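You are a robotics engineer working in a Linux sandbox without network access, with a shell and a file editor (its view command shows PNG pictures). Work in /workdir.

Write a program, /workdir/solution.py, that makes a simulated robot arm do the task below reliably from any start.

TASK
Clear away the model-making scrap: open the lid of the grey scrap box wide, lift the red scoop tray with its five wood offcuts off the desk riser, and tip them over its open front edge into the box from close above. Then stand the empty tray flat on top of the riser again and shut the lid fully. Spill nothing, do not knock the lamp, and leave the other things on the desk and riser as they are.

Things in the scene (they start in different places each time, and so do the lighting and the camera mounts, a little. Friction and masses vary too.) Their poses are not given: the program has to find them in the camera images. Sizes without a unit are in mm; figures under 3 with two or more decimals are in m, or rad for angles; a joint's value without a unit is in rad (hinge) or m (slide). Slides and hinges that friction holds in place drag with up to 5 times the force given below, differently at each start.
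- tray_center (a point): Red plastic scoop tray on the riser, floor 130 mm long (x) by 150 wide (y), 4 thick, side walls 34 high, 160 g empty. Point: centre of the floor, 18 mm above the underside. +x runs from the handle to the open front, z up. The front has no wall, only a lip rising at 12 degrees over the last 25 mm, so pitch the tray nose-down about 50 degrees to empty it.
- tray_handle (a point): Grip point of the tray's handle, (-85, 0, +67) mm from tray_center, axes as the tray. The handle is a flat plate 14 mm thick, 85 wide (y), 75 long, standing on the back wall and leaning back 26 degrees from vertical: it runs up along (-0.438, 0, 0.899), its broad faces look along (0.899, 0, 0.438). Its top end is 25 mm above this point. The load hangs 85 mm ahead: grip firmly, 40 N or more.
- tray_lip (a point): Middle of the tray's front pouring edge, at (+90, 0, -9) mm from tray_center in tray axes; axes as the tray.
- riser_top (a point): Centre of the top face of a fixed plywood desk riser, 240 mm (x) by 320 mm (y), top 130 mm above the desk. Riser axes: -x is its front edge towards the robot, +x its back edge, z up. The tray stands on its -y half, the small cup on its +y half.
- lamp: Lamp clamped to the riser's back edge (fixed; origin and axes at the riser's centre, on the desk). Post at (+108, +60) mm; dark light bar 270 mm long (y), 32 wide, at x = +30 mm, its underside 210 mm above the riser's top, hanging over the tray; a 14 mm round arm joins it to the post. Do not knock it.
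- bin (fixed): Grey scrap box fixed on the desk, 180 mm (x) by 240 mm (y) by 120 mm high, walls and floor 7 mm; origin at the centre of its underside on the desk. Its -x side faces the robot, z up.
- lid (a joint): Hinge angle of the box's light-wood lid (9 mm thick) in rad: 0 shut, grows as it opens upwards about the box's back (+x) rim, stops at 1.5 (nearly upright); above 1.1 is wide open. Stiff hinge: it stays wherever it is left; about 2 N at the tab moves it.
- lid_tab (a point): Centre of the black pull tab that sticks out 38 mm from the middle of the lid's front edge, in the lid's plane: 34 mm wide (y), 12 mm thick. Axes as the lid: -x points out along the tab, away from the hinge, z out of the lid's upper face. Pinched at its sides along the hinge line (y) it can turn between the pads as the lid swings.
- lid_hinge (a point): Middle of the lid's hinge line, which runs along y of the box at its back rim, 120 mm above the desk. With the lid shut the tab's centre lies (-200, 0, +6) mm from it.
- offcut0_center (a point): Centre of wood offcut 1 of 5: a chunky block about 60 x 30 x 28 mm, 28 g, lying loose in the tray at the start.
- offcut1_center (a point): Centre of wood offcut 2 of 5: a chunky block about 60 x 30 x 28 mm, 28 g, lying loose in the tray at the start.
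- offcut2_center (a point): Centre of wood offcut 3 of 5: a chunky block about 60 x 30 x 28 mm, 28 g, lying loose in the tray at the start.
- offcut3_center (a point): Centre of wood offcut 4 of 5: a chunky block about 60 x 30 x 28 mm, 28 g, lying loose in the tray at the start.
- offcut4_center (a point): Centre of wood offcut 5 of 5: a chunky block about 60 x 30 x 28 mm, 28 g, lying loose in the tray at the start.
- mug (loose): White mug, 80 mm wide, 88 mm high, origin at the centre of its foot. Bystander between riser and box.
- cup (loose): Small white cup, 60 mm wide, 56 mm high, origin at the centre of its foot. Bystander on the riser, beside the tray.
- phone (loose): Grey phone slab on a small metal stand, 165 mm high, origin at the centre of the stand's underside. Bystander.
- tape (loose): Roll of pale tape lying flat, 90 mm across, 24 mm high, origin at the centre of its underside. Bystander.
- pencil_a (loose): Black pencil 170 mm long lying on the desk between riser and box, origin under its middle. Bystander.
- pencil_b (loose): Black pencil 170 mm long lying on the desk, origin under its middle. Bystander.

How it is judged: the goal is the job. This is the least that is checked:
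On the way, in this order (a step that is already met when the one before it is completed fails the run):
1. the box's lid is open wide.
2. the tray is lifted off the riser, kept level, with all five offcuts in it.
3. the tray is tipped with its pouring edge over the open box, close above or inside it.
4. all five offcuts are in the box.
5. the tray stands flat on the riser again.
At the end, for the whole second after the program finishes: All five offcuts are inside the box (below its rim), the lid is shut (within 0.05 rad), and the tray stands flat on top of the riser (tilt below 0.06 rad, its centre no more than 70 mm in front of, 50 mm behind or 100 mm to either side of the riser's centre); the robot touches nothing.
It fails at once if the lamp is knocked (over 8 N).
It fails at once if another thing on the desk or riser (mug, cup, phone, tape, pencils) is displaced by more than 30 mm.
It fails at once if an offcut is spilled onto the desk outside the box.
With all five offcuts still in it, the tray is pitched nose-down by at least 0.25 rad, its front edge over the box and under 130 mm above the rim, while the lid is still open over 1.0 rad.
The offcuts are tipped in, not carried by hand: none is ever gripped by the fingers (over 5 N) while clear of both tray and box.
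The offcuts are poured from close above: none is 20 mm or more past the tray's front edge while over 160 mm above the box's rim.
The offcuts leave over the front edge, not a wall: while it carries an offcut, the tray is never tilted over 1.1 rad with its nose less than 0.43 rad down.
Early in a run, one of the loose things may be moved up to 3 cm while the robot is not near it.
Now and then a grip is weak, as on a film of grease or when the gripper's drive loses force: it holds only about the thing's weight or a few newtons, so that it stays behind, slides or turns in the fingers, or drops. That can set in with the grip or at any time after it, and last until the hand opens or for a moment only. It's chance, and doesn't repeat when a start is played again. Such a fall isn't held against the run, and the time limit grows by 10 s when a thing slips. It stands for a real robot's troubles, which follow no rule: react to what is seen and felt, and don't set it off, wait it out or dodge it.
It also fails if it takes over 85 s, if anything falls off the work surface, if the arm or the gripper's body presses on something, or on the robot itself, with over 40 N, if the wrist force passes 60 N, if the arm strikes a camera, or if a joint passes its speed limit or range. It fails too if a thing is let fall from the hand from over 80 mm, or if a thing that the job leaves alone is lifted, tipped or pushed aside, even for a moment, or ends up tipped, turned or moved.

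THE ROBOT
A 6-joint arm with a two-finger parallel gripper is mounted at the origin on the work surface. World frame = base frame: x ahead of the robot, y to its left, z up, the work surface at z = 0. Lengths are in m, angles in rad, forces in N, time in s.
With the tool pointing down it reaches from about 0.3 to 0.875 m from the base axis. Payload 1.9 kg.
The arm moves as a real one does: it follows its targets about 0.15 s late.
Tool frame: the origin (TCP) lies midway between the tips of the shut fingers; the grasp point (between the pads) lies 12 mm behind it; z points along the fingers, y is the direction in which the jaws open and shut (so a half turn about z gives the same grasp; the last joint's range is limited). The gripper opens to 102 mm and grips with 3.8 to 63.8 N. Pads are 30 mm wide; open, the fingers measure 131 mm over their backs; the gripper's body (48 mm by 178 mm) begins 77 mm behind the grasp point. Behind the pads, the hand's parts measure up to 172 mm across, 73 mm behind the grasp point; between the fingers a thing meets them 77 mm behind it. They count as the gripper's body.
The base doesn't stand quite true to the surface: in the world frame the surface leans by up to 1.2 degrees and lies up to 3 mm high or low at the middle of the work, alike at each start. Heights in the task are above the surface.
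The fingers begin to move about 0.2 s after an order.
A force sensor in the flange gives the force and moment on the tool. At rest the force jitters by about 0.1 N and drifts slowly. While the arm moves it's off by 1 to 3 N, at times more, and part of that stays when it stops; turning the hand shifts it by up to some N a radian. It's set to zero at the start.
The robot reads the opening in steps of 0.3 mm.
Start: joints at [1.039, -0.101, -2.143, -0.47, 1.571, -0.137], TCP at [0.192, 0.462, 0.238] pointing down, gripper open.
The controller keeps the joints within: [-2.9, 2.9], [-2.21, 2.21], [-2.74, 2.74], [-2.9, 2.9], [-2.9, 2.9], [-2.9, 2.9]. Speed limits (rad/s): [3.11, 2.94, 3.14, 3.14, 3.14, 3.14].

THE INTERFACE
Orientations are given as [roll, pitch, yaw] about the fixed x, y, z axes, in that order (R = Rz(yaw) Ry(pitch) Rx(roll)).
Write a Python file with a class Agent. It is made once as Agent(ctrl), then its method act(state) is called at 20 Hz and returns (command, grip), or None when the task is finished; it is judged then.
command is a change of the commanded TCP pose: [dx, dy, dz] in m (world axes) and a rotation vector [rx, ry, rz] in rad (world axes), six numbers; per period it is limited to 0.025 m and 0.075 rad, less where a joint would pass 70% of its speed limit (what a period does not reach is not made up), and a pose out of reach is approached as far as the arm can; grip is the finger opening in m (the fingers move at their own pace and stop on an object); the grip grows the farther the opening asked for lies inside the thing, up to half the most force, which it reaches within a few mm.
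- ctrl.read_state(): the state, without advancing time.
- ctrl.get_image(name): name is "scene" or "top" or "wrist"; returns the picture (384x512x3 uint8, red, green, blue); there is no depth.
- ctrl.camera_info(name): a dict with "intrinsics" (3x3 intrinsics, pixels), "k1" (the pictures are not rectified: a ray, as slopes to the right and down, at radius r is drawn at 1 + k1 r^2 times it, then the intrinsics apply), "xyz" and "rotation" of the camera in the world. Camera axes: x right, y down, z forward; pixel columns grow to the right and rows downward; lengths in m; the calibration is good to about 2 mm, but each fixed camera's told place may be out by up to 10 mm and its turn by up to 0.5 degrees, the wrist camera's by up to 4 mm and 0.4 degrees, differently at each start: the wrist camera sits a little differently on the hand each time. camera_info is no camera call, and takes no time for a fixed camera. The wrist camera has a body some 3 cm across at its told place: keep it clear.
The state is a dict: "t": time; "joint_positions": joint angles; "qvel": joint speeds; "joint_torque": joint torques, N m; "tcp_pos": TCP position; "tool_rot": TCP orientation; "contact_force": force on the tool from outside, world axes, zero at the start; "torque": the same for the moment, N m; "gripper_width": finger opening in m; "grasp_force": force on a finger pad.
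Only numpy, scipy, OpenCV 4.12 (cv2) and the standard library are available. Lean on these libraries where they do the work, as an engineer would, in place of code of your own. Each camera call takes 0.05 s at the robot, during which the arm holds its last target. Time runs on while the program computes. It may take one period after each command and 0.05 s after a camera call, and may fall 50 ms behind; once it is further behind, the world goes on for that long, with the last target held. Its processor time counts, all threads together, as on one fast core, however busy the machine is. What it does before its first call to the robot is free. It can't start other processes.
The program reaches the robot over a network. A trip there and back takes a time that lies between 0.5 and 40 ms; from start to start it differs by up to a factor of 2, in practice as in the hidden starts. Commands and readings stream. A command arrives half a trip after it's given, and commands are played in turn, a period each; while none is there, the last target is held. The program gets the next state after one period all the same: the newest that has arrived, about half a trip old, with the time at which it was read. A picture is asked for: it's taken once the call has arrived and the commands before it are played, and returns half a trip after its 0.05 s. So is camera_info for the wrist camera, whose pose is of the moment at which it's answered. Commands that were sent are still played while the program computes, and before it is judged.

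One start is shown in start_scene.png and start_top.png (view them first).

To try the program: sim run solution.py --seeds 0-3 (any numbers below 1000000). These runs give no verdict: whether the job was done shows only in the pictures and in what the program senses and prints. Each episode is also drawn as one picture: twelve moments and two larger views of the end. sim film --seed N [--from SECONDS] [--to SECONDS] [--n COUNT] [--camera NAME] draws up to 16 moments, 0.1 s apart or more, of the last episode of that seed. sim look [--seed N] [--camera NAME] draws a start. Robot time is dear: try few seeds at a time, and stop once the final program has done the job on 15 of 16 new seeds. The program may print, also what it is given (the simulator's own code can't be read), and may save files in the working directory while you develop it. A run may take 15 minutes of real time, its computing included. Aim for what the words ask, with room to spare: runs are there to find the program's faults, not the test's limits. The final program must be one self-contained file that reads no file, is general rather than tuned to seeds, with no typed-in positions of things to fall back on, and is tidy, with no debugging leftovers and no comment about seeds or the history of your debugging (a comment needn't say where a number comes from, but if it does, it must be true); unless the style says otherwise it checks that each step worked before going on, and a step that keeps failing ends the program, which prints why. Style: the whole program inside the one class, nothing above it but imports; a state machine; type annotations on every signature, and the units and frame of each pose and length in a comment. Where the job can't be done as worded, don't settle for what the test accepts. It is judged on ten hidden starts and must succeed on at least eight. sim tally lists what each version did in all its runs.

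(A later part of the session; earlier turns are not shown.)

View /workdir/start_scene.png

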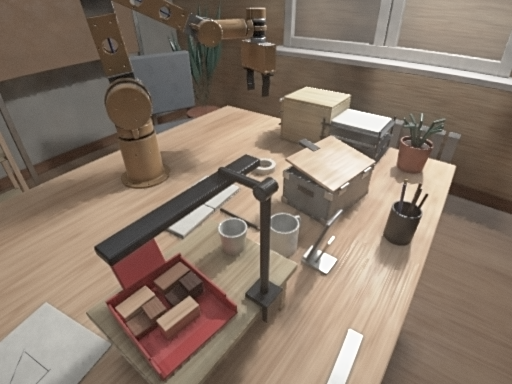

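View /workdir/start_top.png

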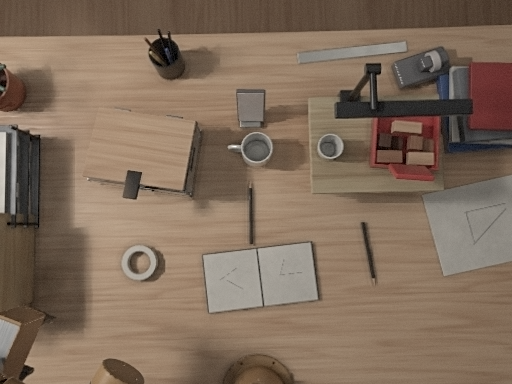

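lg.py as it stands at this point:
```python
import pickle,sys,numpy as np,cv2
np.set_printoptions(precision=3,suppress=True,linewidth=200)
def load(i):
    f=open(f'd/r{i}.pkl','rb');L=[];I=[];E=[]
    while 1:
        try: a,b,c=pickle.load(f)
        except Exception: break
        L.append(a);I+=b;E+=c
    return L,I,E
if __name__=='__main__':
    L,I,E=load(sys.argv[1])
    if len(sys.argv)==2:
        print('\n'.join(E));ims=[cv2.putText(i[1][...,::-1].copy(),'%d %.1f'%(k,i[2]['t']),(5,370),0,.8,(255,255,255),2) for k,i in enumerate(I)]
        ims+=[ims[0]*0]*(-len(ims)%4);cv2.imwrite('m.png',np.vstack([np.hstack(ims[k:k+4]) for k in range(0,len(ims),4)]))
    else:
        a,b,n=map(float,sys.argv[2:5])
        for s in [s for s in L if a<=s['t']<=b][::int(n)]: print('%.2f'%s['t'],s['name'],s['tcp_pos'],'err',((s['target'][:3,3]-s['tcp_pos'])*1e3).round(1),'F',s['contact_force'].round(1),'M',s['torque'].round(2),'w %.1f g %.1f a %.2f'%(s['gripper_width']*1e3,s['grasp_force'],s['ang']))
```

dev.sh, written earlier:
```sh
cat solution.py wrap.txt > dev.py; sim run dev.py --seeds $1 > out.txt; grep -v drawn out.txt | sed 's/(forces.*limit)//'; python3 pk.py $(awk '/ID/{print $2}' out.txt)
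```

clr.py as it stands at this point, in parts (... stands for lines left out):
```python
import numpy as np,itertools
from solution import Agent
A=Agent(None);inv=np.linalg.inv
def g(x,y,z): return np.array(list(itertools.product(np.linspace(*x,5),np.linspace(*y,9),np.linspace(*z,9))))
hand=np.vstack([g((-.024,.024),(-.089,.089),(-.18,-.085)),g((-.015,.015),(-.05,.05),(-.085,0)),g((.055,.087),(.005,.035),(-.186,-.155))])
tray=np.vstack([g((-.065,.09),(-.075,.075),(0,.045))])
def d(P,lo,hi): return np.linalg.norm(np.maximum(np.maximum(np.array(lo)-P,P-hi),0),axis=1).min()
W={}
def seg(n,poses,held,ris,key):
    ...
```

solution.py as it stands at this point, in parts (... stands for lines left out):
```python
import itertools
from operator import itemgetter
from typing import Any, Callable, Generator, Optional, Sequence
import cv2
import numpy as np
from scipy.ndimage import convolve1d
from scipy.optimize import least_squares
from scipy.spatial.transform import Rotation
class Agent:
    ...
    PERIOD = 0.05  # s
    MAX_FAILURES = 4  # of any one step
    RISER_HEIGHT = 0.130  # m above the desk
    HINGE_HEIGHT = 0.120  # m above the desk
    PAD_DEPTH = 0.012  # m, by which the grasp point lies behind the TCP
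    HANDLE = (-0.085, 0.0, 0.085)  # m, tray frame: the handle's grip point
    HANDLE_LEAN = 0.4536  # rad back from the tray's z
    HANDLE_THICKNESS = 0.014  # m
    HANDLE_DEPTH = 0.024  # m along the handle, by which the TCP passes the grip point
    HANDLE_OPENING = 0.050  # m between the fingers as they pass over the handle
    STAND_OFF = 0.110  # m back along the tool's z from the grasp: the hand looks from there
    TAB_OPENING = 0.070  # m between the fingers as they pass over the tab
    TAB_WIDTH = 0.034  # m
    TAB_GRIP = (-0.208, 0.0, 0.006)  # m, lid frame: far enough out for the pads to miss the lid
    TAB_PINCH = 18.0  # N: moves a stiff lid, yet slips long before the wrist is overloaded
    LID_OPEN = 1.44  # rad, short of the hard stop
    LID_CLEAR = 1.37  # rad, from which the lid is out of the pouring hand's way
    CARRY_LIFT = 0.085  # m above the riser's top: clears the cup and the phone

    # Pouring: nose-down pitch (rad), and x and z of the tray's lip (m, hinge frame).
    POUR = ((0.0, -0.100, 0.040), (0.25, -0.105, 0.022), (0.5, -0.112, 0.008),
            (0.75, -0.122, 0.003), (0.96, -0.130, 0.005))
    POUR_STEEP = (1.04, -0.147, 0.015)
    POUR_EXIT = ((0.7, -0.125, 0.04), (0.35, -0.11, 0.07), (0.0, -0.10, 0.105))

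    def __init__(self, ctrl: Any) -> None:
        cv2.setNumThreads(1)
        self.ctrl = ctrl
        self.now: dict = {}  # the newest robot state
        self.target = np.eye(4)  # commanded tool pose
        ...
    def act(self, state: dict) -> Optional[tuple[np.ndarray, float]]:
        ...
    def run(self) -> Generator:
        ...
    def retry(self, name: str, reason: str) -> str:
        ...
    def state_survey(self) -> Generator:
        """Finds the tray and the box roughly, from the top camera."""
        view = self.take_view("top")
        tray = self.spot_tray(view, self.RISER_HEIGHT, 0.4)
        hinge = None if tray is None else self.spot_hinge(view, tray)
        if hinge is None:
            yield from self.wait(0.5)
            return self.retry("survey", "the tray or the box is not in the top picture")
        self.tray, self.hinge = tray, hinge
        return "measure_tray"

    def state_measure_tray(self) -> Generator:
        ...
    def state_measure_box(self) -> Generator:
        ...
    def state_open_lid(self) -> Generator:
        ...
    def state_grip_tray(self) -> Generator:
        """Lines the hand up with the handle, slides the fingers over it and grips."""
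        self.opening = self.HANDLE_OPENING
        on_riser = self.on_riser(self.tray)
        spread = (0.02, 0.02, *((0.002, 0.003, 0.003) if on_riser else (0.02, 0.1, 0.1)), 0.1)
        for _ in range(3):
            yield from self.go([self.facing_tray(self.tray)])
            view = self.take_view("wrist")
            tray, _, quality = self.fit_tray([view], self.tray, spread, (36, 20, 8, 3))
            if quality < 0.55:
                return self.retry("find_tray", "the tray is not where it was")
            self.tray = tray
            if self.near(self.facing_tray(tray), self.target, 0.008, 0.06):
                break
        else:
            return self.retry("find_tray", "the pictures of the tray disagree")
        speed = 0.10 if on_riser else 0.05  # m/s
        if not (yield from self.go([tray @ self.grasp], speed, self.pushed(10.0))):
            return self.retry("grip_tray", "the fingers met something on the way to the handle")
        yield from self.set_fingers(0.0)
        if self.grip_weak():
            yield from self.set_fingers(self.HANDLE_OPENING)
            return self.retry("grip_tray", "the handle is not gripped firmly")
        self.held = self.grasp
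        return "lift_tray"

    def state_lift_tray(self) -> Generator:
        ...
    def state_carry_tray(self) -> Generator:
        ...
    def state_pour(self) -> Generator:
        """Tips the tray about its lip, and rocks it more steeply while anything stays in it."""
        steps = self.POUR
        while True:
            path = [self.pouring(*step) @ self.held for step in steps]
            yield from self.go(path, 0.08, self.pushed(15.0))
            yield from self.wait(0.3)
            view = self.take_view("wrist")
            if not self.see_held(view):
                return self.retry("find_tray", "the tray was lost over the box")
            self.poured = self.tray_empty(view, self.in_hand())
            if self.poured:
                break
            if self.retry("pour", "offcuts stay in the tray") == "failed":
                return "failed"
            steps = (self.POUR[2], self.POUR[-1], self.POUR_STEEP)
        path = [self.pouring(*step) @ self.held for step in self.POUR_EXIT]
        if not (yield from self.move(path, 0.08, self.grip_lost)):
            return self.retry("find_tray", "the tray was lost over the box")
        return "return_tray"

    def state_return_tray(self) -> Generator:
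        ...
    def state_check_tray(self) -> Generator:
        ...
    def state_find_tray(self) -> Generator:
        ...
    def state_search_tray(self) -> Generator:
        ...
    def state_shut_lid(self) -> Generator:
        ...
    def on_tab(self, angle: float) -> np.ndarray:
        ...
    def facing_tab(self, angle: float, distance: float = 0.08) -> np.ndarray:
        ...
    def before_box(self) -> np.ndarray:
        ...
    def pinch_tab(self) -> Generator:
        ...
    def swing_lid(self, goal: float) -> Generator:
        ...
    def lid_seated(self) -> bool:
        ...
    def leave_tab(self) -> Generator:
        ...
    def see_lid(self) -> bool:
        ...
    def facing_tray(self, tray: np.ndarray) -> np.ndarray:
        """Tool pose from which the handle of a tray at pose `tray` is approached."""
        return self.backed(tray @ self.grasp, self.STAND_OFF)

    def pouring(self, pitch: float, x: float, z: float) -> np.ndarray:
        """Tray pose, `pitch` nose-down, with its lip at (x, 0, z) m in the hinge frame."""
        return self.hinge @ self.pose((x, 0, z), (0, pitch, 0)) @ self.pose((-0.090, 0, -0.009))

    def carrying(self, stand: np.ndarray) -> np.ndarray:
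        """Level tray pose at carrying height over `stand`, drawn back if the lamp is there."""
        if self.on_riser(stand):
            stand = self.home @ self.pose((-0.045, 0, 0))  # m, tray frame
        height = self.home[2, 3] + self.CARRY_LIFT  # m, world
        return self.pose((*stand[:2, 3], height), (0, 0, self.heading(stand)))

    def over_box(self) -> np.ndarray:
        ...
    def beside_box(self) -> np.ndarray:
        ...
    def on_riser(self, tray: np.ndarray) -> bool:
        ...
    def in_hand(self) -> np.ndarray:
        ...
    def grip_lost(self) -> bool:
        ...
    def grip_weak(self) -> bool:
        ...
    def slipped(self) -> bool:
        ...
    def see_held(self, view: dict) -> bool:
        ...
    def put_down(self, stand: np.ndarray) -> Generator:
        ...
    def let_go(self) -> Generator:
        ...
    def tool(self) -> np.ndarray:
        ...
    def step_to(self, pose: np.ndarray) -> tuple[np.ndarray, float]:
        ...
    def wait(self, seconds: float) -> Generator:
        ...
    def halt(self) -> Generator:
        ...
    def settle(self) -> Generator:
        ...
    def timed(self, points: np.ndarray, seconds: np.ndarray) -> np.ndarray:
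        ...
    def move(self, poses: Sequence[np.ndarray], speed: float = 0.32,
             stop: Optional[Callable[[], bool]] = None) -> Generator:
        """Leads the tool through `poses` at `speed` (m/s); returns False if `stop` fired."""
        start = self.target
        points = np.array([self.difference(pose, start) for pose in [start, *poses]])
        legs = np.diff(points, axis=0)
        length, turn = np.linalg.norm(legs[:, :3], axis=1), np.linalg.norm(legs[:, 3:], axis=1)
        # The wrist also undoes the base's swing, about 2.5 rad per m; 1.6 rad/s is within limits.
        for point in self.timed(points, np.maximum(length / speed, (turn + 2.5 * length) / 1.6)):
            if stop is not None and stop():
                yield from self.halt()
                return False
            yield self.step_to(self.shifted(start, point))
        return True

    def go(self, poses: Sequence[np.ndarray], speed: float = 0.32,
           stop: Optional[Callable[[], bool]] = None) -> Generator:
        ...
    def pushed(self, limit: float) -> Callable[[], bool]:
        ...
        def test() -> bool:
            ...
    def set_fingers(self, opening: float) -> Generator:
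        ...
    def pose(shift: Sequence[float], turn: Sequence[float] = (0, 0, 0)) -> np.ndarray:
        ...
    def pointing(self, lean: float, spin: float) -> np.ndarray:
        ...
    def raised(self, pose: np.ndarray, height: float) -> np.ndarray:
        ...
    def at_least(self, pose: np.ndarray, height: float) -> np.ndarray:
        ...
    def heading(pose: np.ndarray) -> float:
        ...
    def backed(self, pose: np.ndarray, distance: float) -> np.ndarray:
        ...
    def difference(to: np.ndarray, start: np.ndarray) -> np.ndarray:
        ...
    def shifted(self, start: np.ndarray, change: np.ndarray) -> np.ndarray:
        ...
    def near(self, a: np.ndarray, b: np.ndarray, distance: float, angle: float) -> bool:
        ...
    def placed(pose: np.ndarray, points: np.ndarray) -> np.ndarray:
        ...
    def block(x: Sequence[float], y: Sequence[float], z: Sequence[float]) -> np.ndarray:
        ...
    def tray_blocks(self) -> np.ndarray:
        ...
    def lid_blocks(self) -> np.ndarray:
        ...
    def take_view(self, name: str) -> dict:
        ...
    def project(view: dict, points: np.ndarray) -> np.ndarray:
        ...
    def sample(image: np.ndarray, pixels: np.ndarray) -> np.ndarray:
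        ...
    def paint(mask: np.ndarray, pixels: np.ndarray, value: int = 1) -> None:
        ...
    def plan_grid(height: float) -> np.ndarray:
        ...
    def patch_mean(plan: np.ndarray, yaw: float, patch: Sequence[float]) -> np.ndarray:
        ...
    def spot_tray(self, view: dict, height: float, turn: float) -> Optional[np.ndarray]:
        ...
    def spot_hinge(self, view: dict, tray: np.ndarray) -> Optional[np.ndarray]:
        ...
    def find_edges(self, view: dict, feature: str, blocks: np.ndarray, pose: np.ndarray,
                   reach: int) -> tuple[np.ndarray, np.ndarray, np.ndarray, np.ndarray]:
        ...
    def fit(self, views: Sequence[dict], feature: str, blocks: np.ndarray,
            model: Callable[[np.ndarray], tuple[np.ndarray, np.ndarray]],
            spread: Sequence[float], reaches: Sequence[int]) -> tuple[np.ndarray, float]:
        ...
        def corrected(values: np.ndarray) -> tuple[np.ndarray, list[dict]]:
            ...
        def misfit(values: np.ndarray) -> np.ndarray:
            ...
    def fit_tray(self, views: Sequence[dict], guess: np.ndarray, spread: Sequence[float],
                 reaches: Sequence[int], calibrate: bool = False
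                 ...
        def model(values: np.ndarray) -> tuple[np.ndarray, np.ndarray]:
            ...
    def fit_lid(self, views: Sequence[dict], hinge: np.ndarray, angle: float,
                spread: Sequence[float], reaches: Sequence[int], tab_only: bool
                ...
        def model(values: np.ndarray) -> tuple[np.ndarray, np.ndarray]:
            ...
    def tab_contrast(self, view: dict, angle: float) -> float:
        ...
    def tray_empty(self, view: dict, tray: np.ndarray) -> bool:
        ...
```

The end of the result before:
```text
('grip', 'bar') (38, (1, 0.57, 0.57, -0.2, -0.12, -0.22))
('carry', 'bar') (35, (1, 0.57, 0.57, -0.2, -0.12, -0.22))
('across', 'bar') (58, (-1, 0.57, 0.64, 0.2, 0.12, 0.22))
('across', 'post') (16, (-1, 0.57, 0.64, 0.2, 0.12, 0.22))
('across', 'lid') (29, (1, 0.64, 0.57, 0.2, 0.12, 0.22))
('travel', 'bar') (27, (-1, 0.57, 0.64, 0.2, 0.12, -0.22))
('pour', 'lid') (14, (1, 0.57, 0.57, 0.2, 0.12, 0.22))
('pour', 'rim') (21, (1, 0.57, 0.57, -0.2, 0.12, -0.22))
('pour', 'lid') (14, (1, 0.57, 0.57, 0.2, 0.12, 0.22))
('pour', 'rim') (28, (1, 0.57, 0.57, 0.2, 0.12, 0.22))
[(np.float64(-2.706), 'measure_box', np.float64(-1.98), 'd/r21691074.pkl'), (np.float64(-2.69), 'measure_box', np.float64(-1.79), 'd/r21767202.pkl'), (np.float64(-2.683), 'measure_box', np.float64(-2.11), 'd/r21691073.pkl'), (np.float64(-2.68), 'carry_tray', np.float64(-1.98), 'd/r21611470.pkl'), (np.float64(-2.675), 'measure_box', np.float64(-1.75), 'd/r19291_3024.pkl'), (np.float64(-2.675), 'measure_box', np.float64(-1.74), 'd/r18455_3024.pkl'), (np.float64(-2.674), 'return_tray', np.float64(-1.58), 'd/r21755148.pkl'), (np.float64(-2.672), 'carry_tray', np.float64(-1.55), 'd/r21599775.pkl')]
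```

```bash
cd /workdir; python3 - <<'E'
from lg import *
from scipy.spatial.transform import Rotation as R
for f in ('21691074','21767202','21691073','21611470'):
    s=min(load(f)[0],key=lambda s:s['joint_positions'][2]);w=s['tcp_pos']+R.from_euler('xyz',s['tool_rot']).apply([0,0,-.24]);print(s['joint_positions'][2],np.hypot(*w[:2]),w[2])
s=open('solution.py').read()
def rep(a,b):
    global s
    assert a in s,a
    s=s.replace(a,b)
rep("(0.75, -0.122, 0.003), (0.96, -0.130, 0.005)","(0.75, -0.124, 0.003), (0.94, -0.136, 0.005)");rep("(0.7, -0.125, 0.04)","(0.7, -0.13, 0.04)")
rep("yield self.step_to(self.shifted(start, point))","yield self.step_to(self.within_reach(self.shifted(start, point)))")
rep("    def move(",'''    def within_reach(self, pose: np.ndarray) -> np.ndarray:
        """Tool `pose`, moved away from the base if the elbow would fold to its limit."""
        wrist = self.backed(pose, 0.24)[:2, 3]  # m, world: the wrist lies 0.24 m behind the TCP
        outward = wrist * max(0.0, self.WRIST_RADIUS / np.linalg.norm(wrist) - 1)
        return self.pose((*outward, 0)) @ pose

    def move(''')
rep("    PAD_DEPTH","    WRIST_RADIUS = 0.305  # m, least distance of the wrist from the base's axis\n    PAD_DEPTH")
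open('solution.py','w').write(s)
E
python3 clr.py | grep pour; sh dev.sh 1; sim run solution.py --seeds 1000-1007 | sed 's/(forces.*limit)//'
```

```text
-2.705800751861208 0.304530934892374 0.4984281372081242
-2.6895665176878043 0.3056607703428187 0.5035156638472309
-2.682585389351164 0.3203924516464846 0.49144749459363724
-2.680013334133111 0.3326698994382344 0.4715579230244497
('pour', 'lid') (15, (1, 0.57, 0.57, -0.2, 0.12, -0.22))
('pour', 'rim') (21, (1, 0.57, 0.57, -0.2, 0.12, -0.22))
seed 1: ran (55.73 s, 0.57 s of it while the program computed)
  peaks : {'wrist_N': 32.82, 'joint_speed': 0.54}
  printed:
    ID 19489_9336
1 run
19489_9336 open_lid@11:19 grip_tray@21:4 lift_tray@24:4 carry_tray@25:4 pour@29:5 return_tray@34:9 check_tray@42:8 shut_lid@45:37
    lid ['-0.019 q 0.62', '-0.020 q 0.98', '-0.019 q 0.62', '-0.019 q 0.97', '-0.019 q 0.61', '1.483 q 0.71', '1.465 q 0.71', '-0.028 q 0.60'] trayq ['0.81', '0.93', '0.93', '0.91', '0.91', '0.84', '0.90', '0.91', '0.96', '0.94'] ['True', 'True']
seed 1000: ran (54.63 s, 0.54 s of it while the program computed)
  peaks : {'wrist_N': 27.84, 'joint_speed': 0.6}
seed 1001: ran (51.43 s, 0.57 s of it while the program computed)
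  peaks : {'wrist_N': 31.7, 'joint_speed': 0.48}
seed 1002: ran (54.34 s, 0.58 s of it while the program computed)
  peaks : {'wrist_N': 29.76, 'joint_speed': 0.52}
seed 1003: ran (55.08 s, 0.53 s of it while the program computed)
  peaks : {'wrist_N': 25.02, 'joint_speed': 0.61}
seed 1004: ran (54.18 s, 0.6 s of it while the program computed)
  peaks : {'wrist_N': 29.92, 'joint_speed': 0.61}
seed 1005: ran (52.3 s, 0.61 s of it while the program computed)
  peaks : {'wrist_N': 25.65, 'joint_speed': 0.48}
seed 1006: ran (54.37 s, 0.56 s of it while the program computed)
  peaks : {'wrist_N': 24.98, 'joint_speed': 0.61}
seed 1007: ran (55.48 s, 0.57 s of it while the program computed)
  peaks : {'wrist_N': 31.73, 'joint_speed': 0.53}
seed 1000 drawn, picture: /workdir/pics/film_44_1000.png
seed 1001 drawn, picture: /workdir/pics/film_44_1001.png
seed 1002 drawn, picture: /workdir/pics/film_44_1002.png
seed 1003 drawn, picture: /workdir/pics/film_44_1003.png
seed 1004 drawn, picture: /workdir/pics/film_44_1004.png
seed 1005 drawn, picture: /workdir/pics/film_44_1005.png
seed 1006 drawn, picture: /workdir/pics/film_44_1006.png
seed 1007 drawn, picture: /workdir/pics/film_44_1007.png
8 run
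```

```bash
cd /workdir; md5sum solution.py; sim run solution.py --seeds 1008-1015 | sed 's/(forces.*limit)//' | tee out2.txt | grep -v drawn
python3 - <<'E'
import cv2,numpy as np,glob,subprocess,re
T=dict(zip(range(1000,1008),(54.63,51.43,54.34,55.08,54.18,52.3,54.37,55.48)))
T|={int(a):float(b) for a,b in re.findall(r'seed (\d+): .*?\(([\d.]+) s',open('out2.txt').read())}
o=[];p=[]
for s,t in T.items():
    im=cv2.imread(glob.glob(f'pics/film_*_{s}.png')[-1]);e=np.hstack([im[675:1000,30:520],im[750:1075,600:]]);o.append(cv2.putText(cv2.resize(e,None,fx=.8,fy=.8,interpolation=cv2.INTER_AREA),str(s),(5,30),0,.8,(255,0,0),2))
    f=subprocess.run(f'sim film --seed {s} --from {t-15} --to {t-14.5} --n 2 --camera top'.split(),capture_output=True,text=True).stdout.split()[-1];i=cv2.imread(f);p.append(i)
print(p[0].shape)
cv2.imwrite('m.png',np.vstack([np.hstack(o[k:k+2]) for k in range(0,16,2)]))
h=p[0].shape[0];w=h*4//3
p=[cv2.putText(cv2.resize(i[int(h*.2):int(h*.62),int(w*.08):int(w*.92)],(960,360),interpolation=cv2.INTER_CUBIC),str(s),(5,30),0,.8,(255,0,0),2) for s,i in zip(T,p)]
for n in (0,1): cv2.imwrite(f'm{n+2}.png',np.vstack([np.hstack(p[k:k+2]) for k in range(8*n,8*n+8,2)]))
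E
```

View /workdir/m.png

View /workdir/m2.png

View /workdir/m3.png

```text
043ad259ca7704999ae20946449ee201  solution.py
seed 1008: ran (51.73 s, 0.56 s of it while the program computed)
  peaks : {'wrist_N': 35.03, 'joint_speed': 0.48}
seed 1009: ran (52.03 s, 0.54 s of it while the program computed)
  peaks : {'wrist_N': 30.68, 'joint_speed': 0.48}
seed 1010: ran (54.66 s, 0.54 s of it while the program computed)
  peaks : {'wrist_N': 26.12, 'joint_speed': 0.56}
seed 1011: ran (55.45 s, 0.57 s of it while the program computed)
  peaks : {'wrist_N': 30.35, 'joint_speed': 0.53}
seed 1012: ran (52.13 s, 0.58 s of it while the program computed)
  peaks : {'wrist_N': 31.32, 'joint_speed': 0.48}
seed 1013: ran (51.56 s, 0.57 s of it while the program computed)
  peaks : {'wrist_N': 31.09, 'joint_speed': 0.48}
seed 1014: ran (56.05 s, 0.57 s of it while the program computed)
  peaks : {'wrist_N': 24.26, 'joint_speed': 0.6}
seed 1015: ran (54.17 s, 0.57 s of it while the program computed)
  peaks : {'wrist_N': 25.11, 'joint_speed': 0.61}
8 run
(450, 1200, 3)
```

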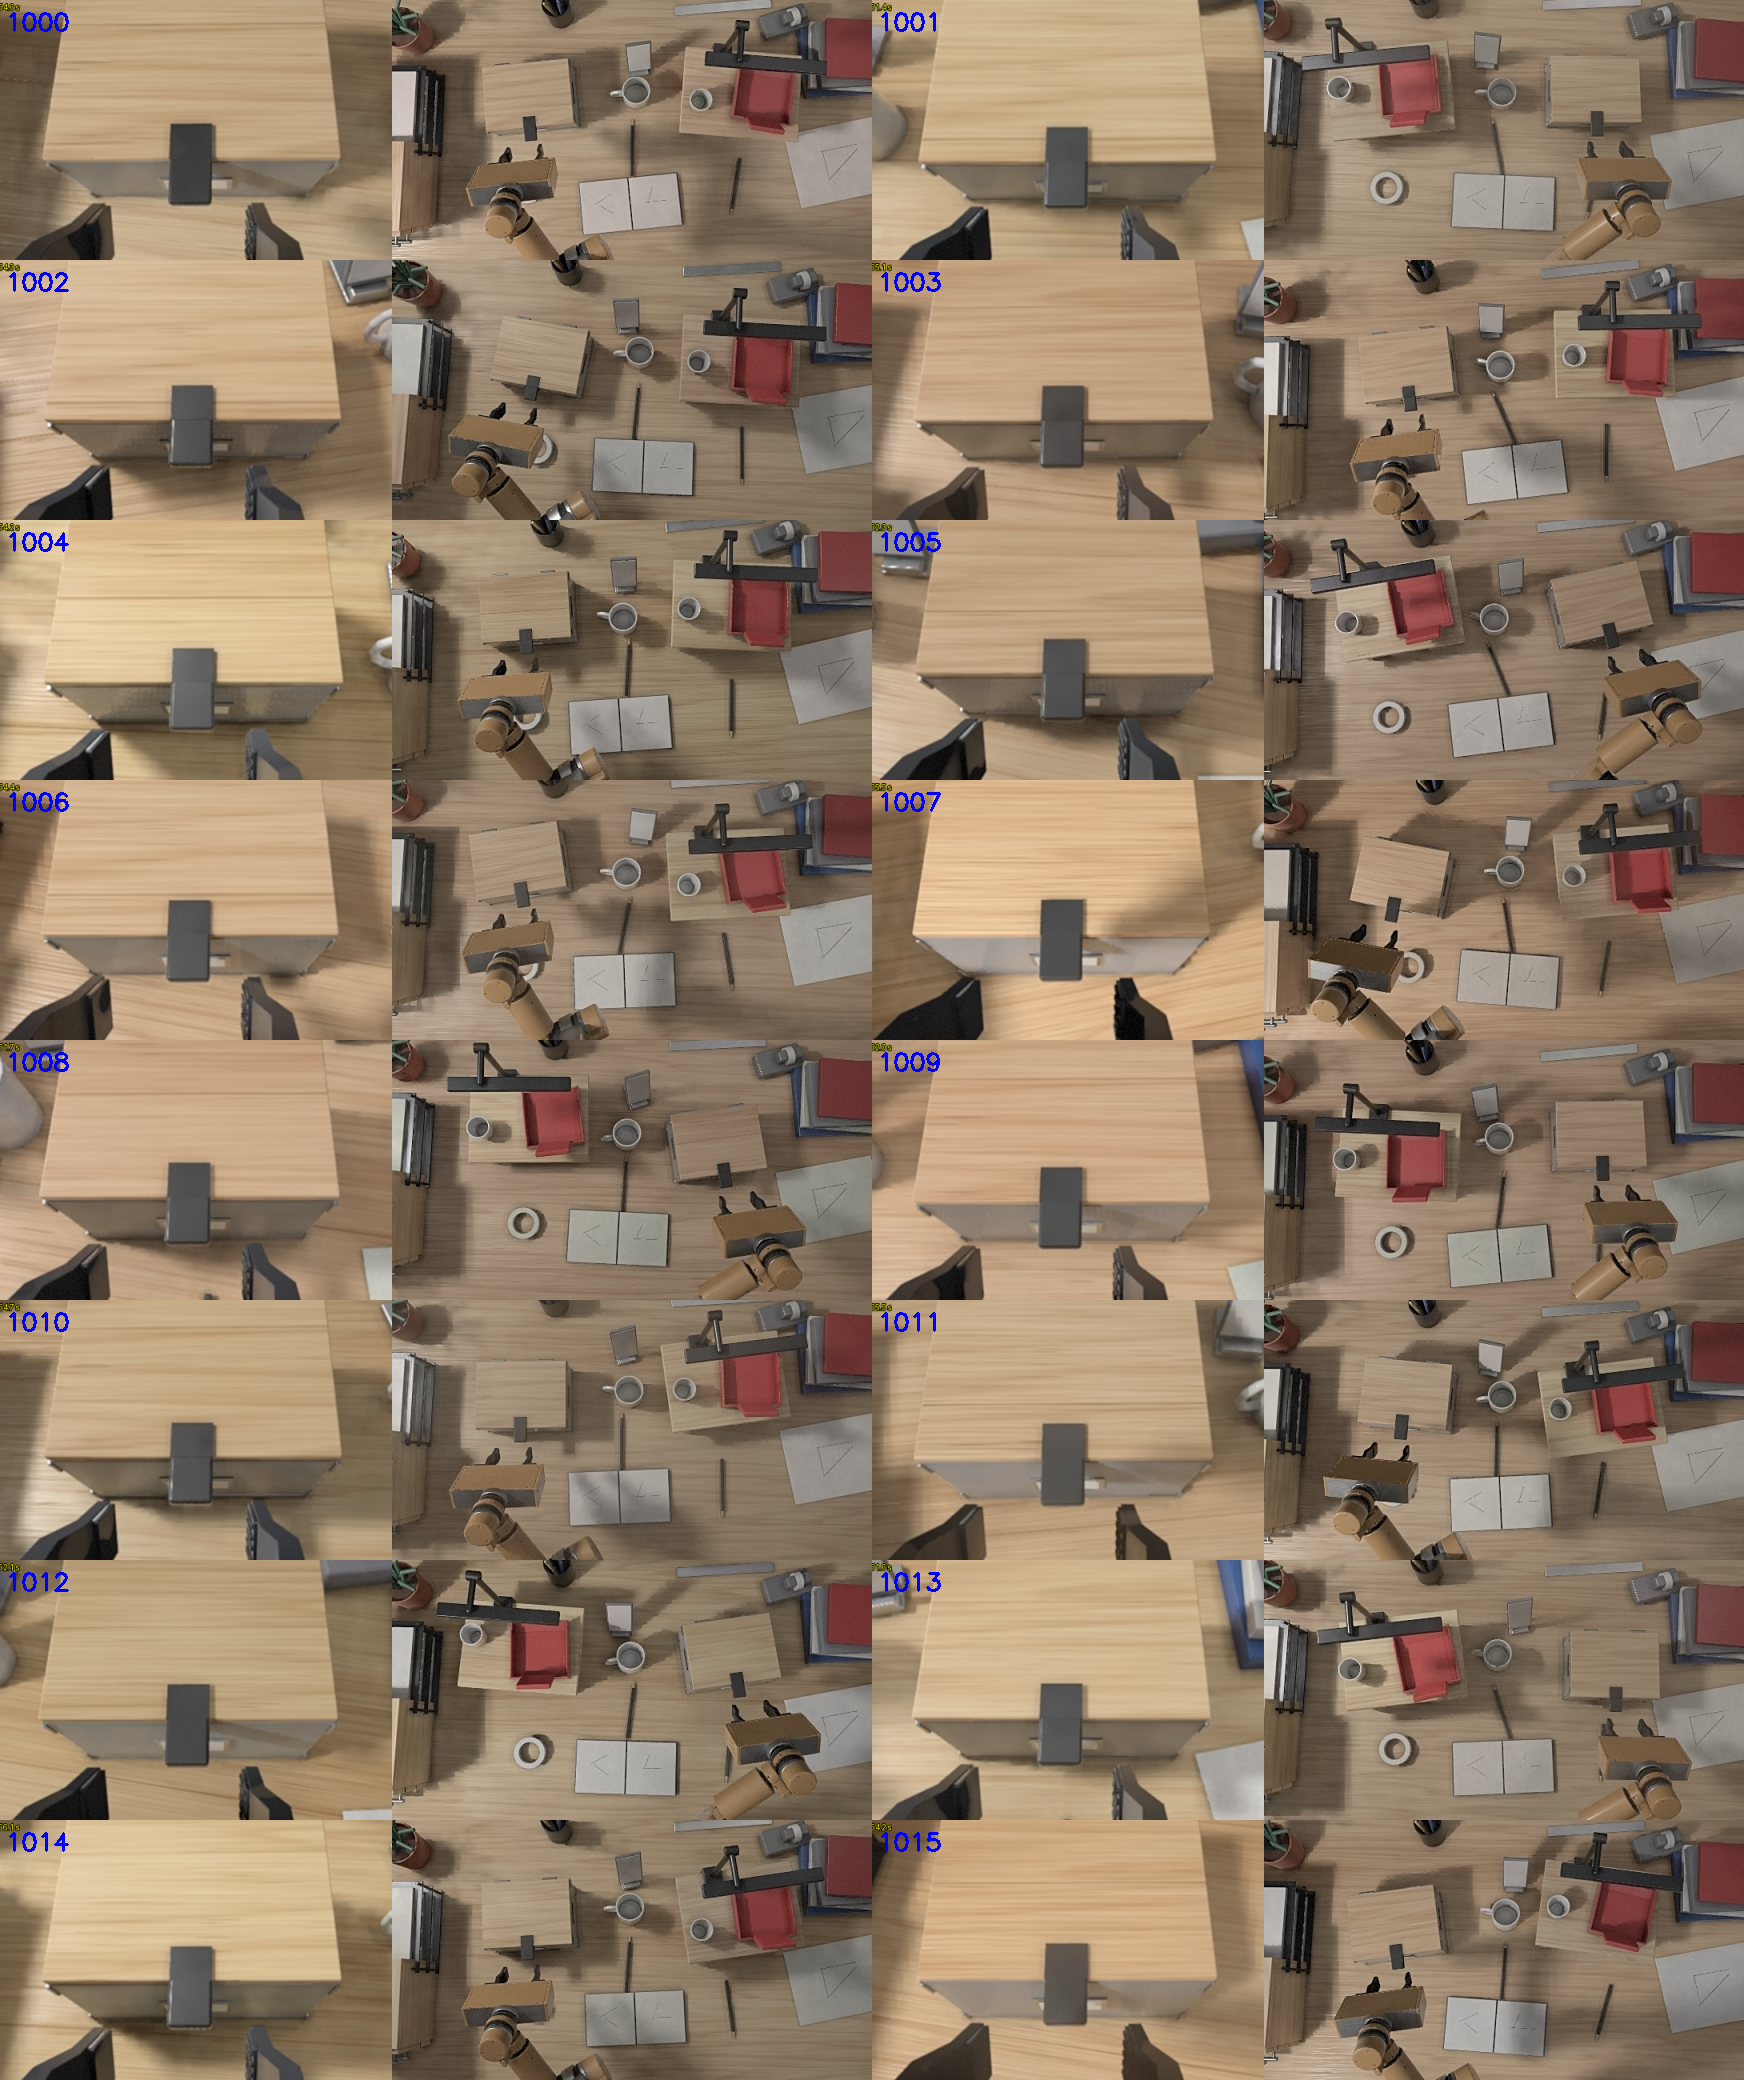

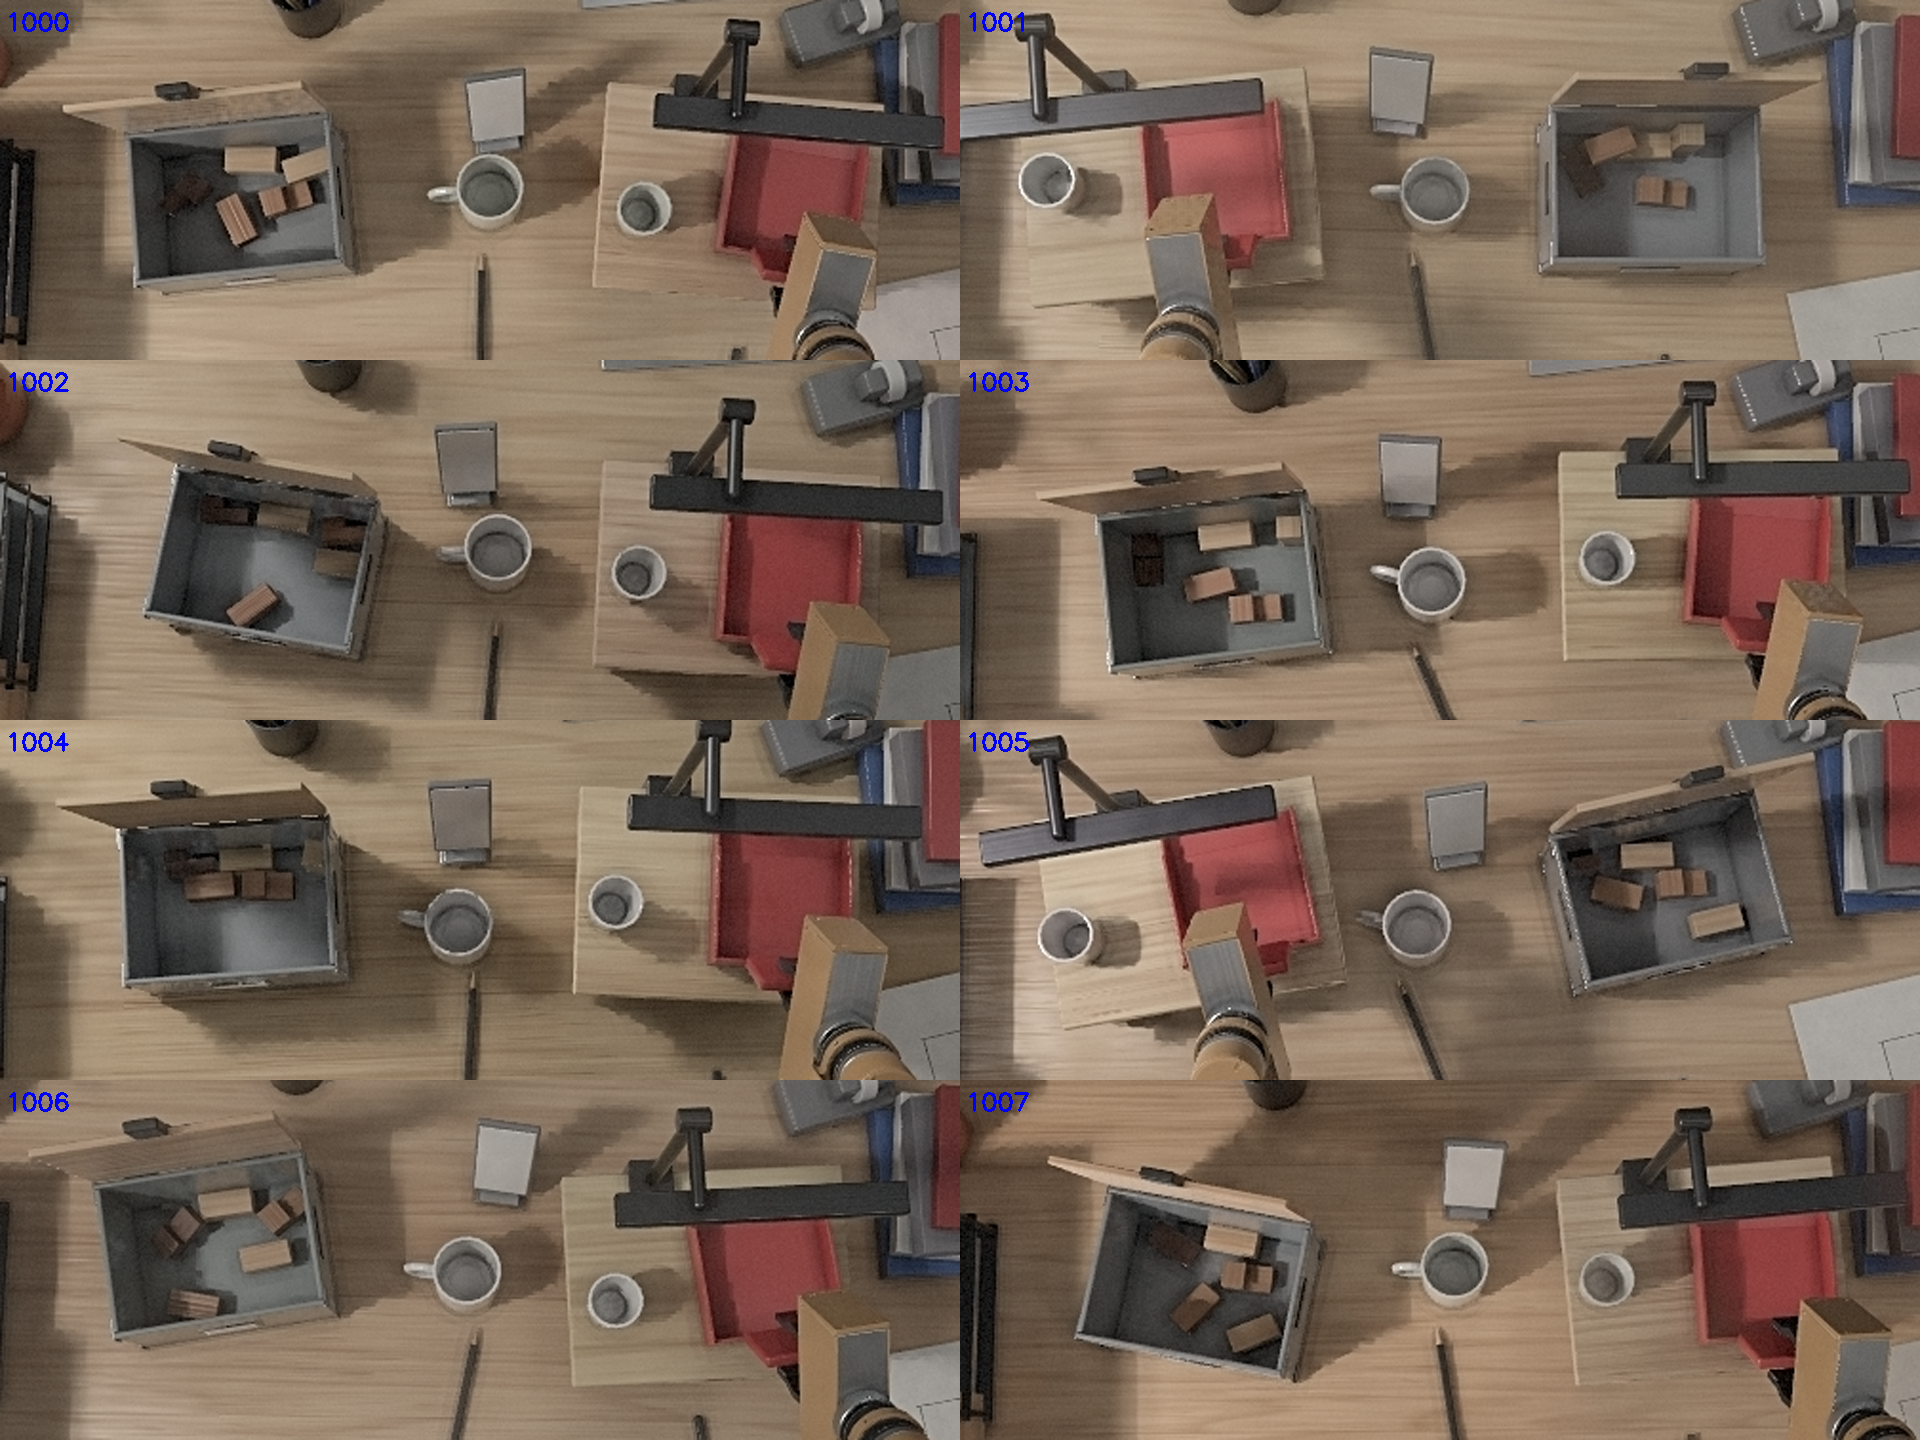

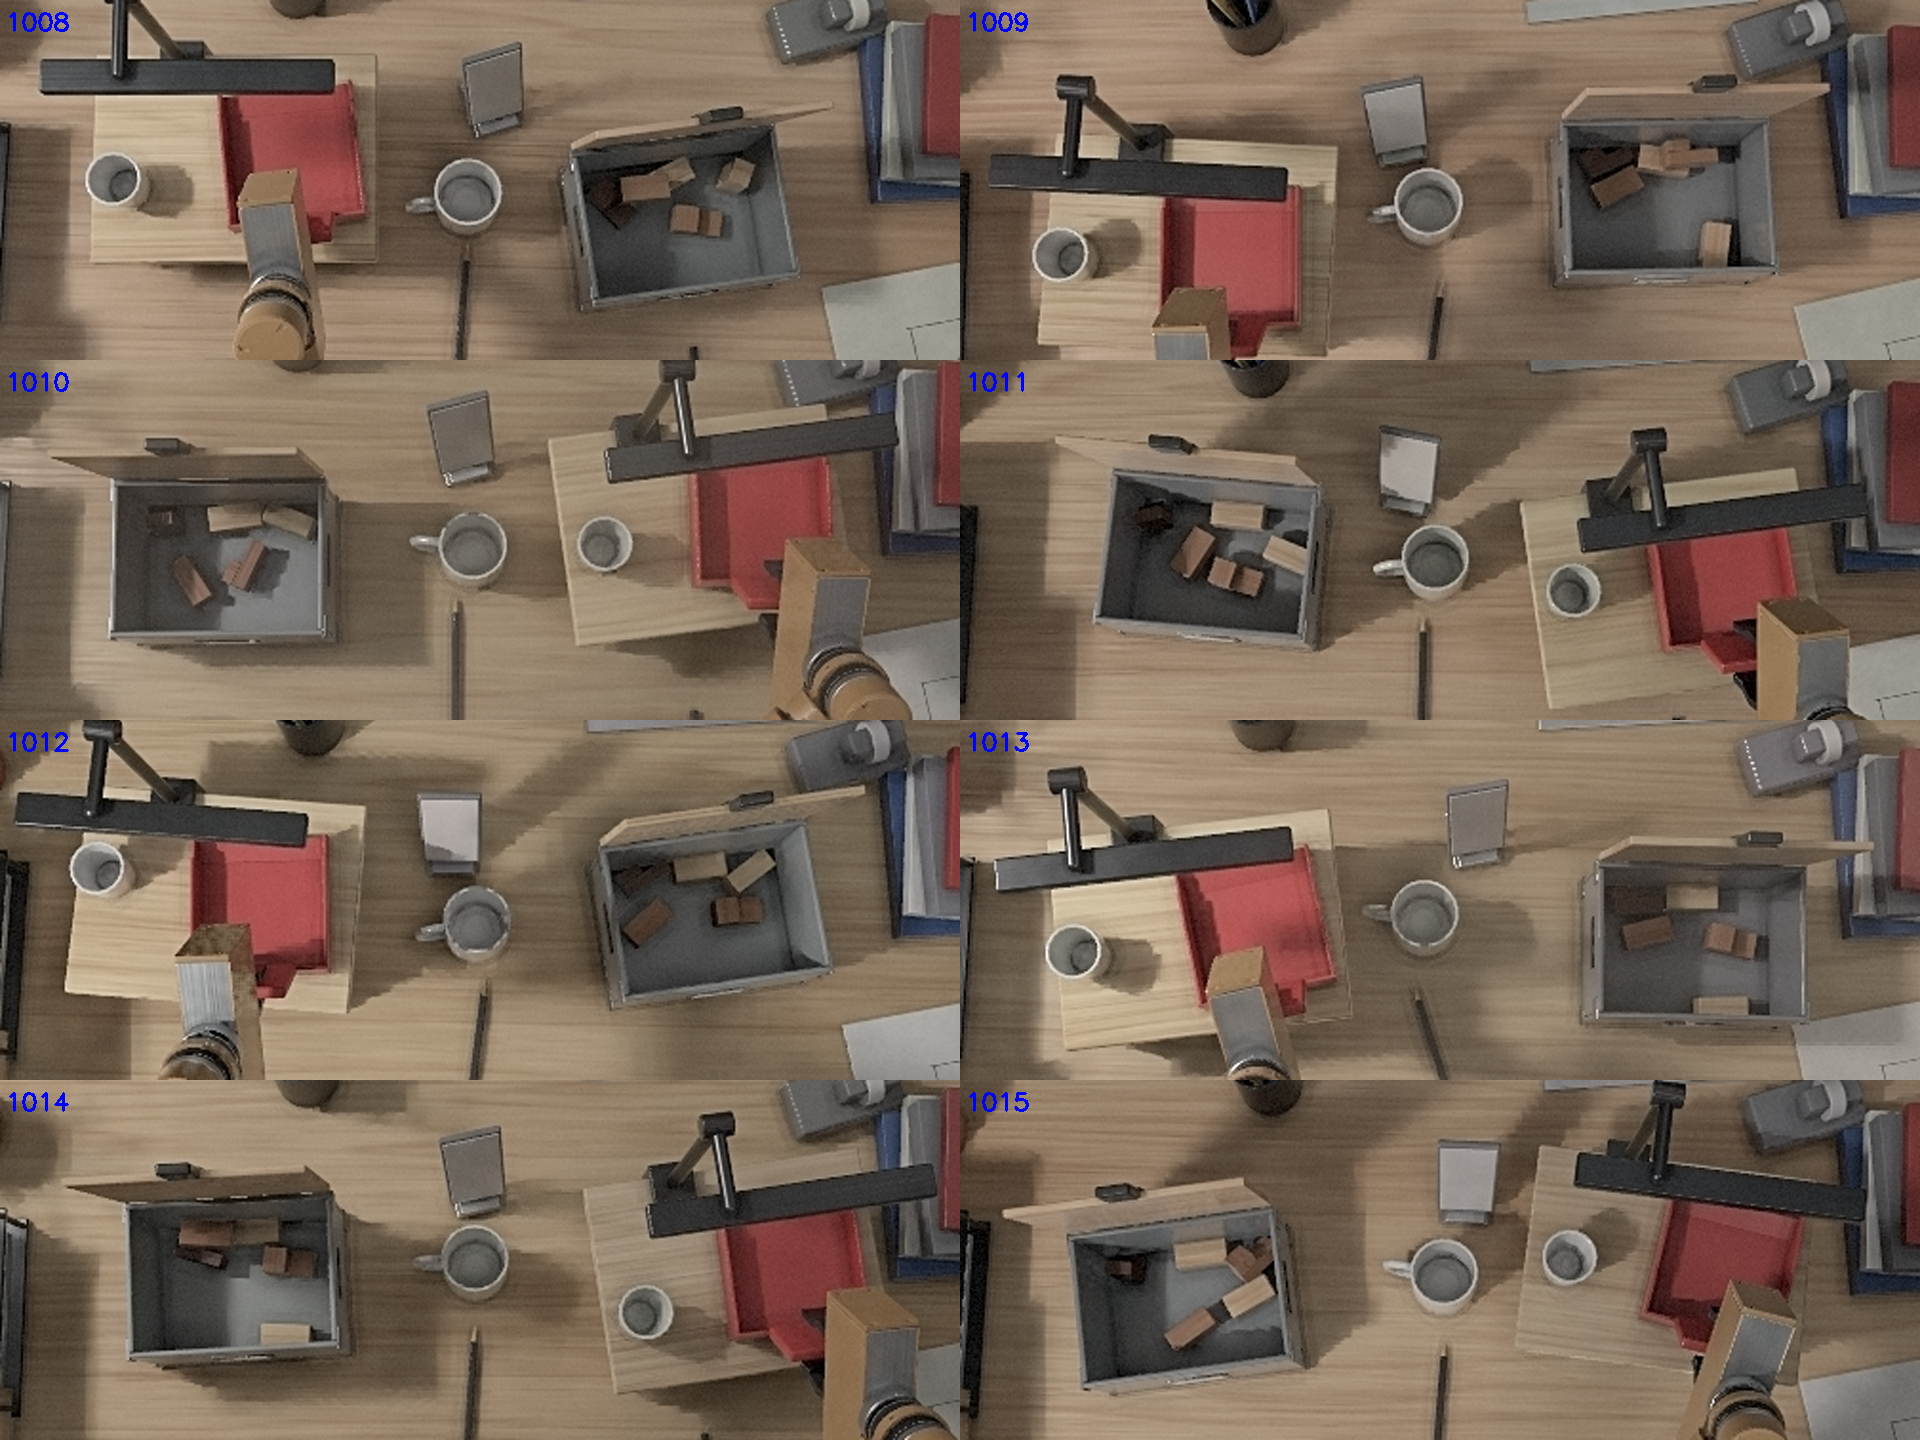

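```bash
cd /workdir; md5sum solution.py; sim tally; python3 - <<'E'
import ast,re
src=open('solution.py').read();t=ast.parse(src)
print({type(n).__name__ for n in t.body},len(src.splitlines()))
F=[n for n in ast.walk(t) if isinstance(n,ast.FunctionDef)]
print('unannotated',[f.name for f in F if f.returns is None or any(a.annotation is None and a.arg!='self' for a in f.args.args)])
print('unused',[f.name for f in F if len(re.findall(r'\b'+f.name+r'\b',src))<2 and not f.name.startswith('state_')],re.findall(r'seed|open\(|pickle|lambda',src))
E
```

```text
043ad259ca7704999ae20946449ee201  solution.py
versions 1-3: 7 runs
version 4, dev.py: 6 runs, on seeds 1-6; peak wrist force 60 N, highest fall 71 mm, largest shift of a thing to be left alone 0 mm
version 5, dev.py: 3 runs, on seeds 1-2,4; peak wrist force 26 N, highest fall 83 mm, largest shift of a thing to be left alone 0 mm
version 6, dev.py: 12 runs, on seeds 5-16; peak wrist force 31 N, highest fall 82 mm, largest shift of a thing to be left alone 0 mm
version 7, devf65.py: 1 runs, on seeds 65; peak wrist force 28 N, highest fall 63 mm, largest shift of a thing to be left alone 0 mm
version 8, devf76.py: 1 runs, on seeds 76; peak wrist force 30 N, highest fall 85 mm, largest shift of a thing to be left alone 0 mm
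version 9, devf67.py: 1 runs, on seeds 67; peak wrist force 31 N, highest fall 62 mm, largest shift of a thing to be left alone 0 mm
version 10, devf76.py: 1 runs, on seeds 76; peak wrist force 30 N, highest fall 82 mm, largest shift of a thing to be left alone 0 mm
version 11, devf44.py: 1 runs, on seeds 44; peak wrist force 64 N, highest fall 69 mm, largest shift of a thing to be left alone 0 mm
version 12, devf44.py: 1 runs, on seeds 44; peak wrist force 30 N, highest fall 66 mm, largest shift of a thing to be left alone 0 mm
version 13, devf65.py: 1 runs, on seeds 65; peak wrist force 30 N, highest fall 74 mm, largest shift of a thing to be left alone 0 mm
version 14, dev.py: 1 runs, on seeds 1; peak wrist force 33 N, highest fall 76 mm, largest shift of a thing to be left alone 0 mm
version 15, solution.py as it stands: 16 runs, on seeds 1000-1015; peak wrist force 35 N, highest fall 87 mm, largest shift of a thing to be left alone 0 mm
{'ClassDef', 'Import', 'ImportFrom'} 875
unannotated []
unused ['__init__', 'act'] []
```

```bash
cd /workdir; cp solution.py v15.bak; python3 - <<'E'
s=open('solution.py').read()
def rep(a,b):
    global s
    assert a in s,a
    s=s.replace(a,b)
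i=s.index("    POUR = (");j=s.index("    POUR_STEEP")
s=s[:i]+"""    # The lip dips below the rim to shorten the fall, and rises again for the last of the tilt.
    POUR = ((0.0, -0.100, 0.040), (0.25, -0.085, 0.005), (0.5, -0.080, -0.024),
            (0.8, -0.108, -0.032))
    POUR_FINISH = (0.94, -0.136, -0.003)
"""+s[j:]
i=s.index("        steps = self.POUR\n");j=s.index("            view = self.take_view",i)
s=s[:i]+"""        if (yield from self.tip(self.POUR)):
            yield from self.tip([self.POUR_FINISH])
        while True:
"""+s[j:]
rep("            steps = (self.POUR[2], self.POUR[-1], self.POUR_STEEP)\n","            yield from self.tip([self.POUR_EXIT[0], self.POUR_FINISH, self.POUR_STEEP])\n")
rep("    def carrying",'''    def tip(self, steps: Sequence[Sequence[float]]) -> Generator:
        """Leads the tray through `pouring` steps and pauses; returns whether it moved freely."""
        path = [self.pouring(*step) @ self.held for step in steps]
        free = yield from self.go(path, 0.07, self.pushed(15.0))
        yield from self.wait(0.4)
        return free

    def carrying''')
open('solution.py','w').write(s)
E
sed -i 's/^    if key\[:3\].*/    if key[:3]==(1,.57,.57) and ty>0:\n        S=A.POUR+(A.POUR_FINISH,A.POUR_STEEP,A.POUR_FINISH)+A.POUR_EXIT\n        for n in range(len(S)-1): seg("pour%d"%n,[A.pouring(*p)@G for p in S[n:n+2]],1,ris,key)/; s/np.linspace(\*x,5)/np.linspace(*x,25)/' clr.py; python3 clr.py | grep pour | cut -c1-24; sh dev.sh 1008-1011; sim tally | tail -1
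```

```text
('pour0', 'lid') (68, (1
('pour0', 'rim') (18, (1
('pour1', 'lid') (61, (1
('pour1', 'rim') (14, (1
('pour2', 'lid') (18, (1
('pour2', 'rim') (15, (1
('pour3', 'lid') (17, (1
('pour3', 'rim') (16, (1
('pour4', 'lid') (15, (1
('pour4', 'rim') (19, (1
('pour5', 'lid') (15, (1
('pour5', 'rim') (19, (1
('pour6', 'lid') (20, (1
('pour6', 'rim') (19, (1
('pour7', 'rim') (49, (1
seed 1008: ran (53.58 s, 0.56 s of it while the program computed)
  peaks : {'wrist_N': 35.81, 'joint_speed': 0.48}
  printed:
    ID 19950_4028
seed 1009: ran (53.99 s, 0.56 s of it while the program computed)
  peaks : {'wrist_N': 30.52, 'joint_speed': 0.48}
  printed:
    ID 19950_3030
seed 1010: ran (56.68 s, 0.57 s of it while the program computed)
  peaks : {'wrist_N': 27.48, 'joint_speed': 0.58}
  printed:
    ID 19950_3869
seed 1011: ran (57.41 s, 0.57 s of it while the program computed)
  peaks : {'wrist_N': 29.92, 'joint_speed': 0.53}
  printed:
    ID 19950_3999
4 run
19950_4028 open_lid@9:15 grip_tray@19:2 lift_tray@22:5 carry_tray@23:5 pour@26:6 return_tray@33:7 check_tray@40:5 shut_lid@43:38
    lid ['0.026 q 0.88', '0.018 q 0.82', '0.026 q 0.88', '-0.235 q 0.23', '-0.121 q 0.28', '1.421 q 0.73', '1.415 q 0.76', '0.005 q 0.96'] trayq ['0.77', '0.89', '0.95', '0.88', '0.89', '0.88', '0.84', '0.94', '0.94', '0.94'] ['True', 'True']
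19950_3030 open_lid@8:19 grip_tray@19:2 lift_tray@22:4 carry_tray@22:5 pour@26:4 return_tray@33:9 check_tray@41:4 shut_lid@44:34
    lid ['0.070 q 0.85', '-0.004 q 0.98', '0.070 q 0.85', '-0.001 q 0.98', '0.070 q 0.85', '1.431 q 0.84', '1.430 q 0.84', '-0.008 q 0.97'] trayq ['0.93', '0.91', '0.94', '0.92', '0.98', '0.87', '0.83', '0.97', '0.97', '0.93'] ['True', 'True']
19950_3869 open_lid@11:16 grip_tray@21:3 lift_tray@24:3 carry_tray@25:4 pour@29:5 return_tray@36:11 check_tray@43:7 shut_lid@46:31
    lid ['0.126 q 0.87', '0.020 q 0.91', '0.126 q 0.87', '0.020 q 0.91', '0.126 q 0.87', '1.444 q 0.56', '1.448 q 0.56', '-0.004 q 0.94'] trayq ['0.71', '0.94', '0.98', '0.94', '0.96', '0.91', '0.81', '0.95', '0.87', '0.98'] ['True', 'True']
19950_3999 open_lid@11:11 grip_tray@21:2 lift_tray@24:4 carry_tray@25:5 pour@29:5 return_tray@36:6 check_tray@44:4 shut_lid@47:32
    lid ['0.053 q 0.82', '0.042 q 1.00', '0.053 q 0.82', '0.037 q 0.42', '0.017 q 0.42', '1.417 q 0.78', '1.418 q 0.72', '0.002 q 0.90'] trayq ['0.76', '0.93', '0.95', '0.97', '0.93', '0.96', '0.87', '0.96', '0.95', '0.95'] ['True', 'True']
The program as it stands hasn't run.
```

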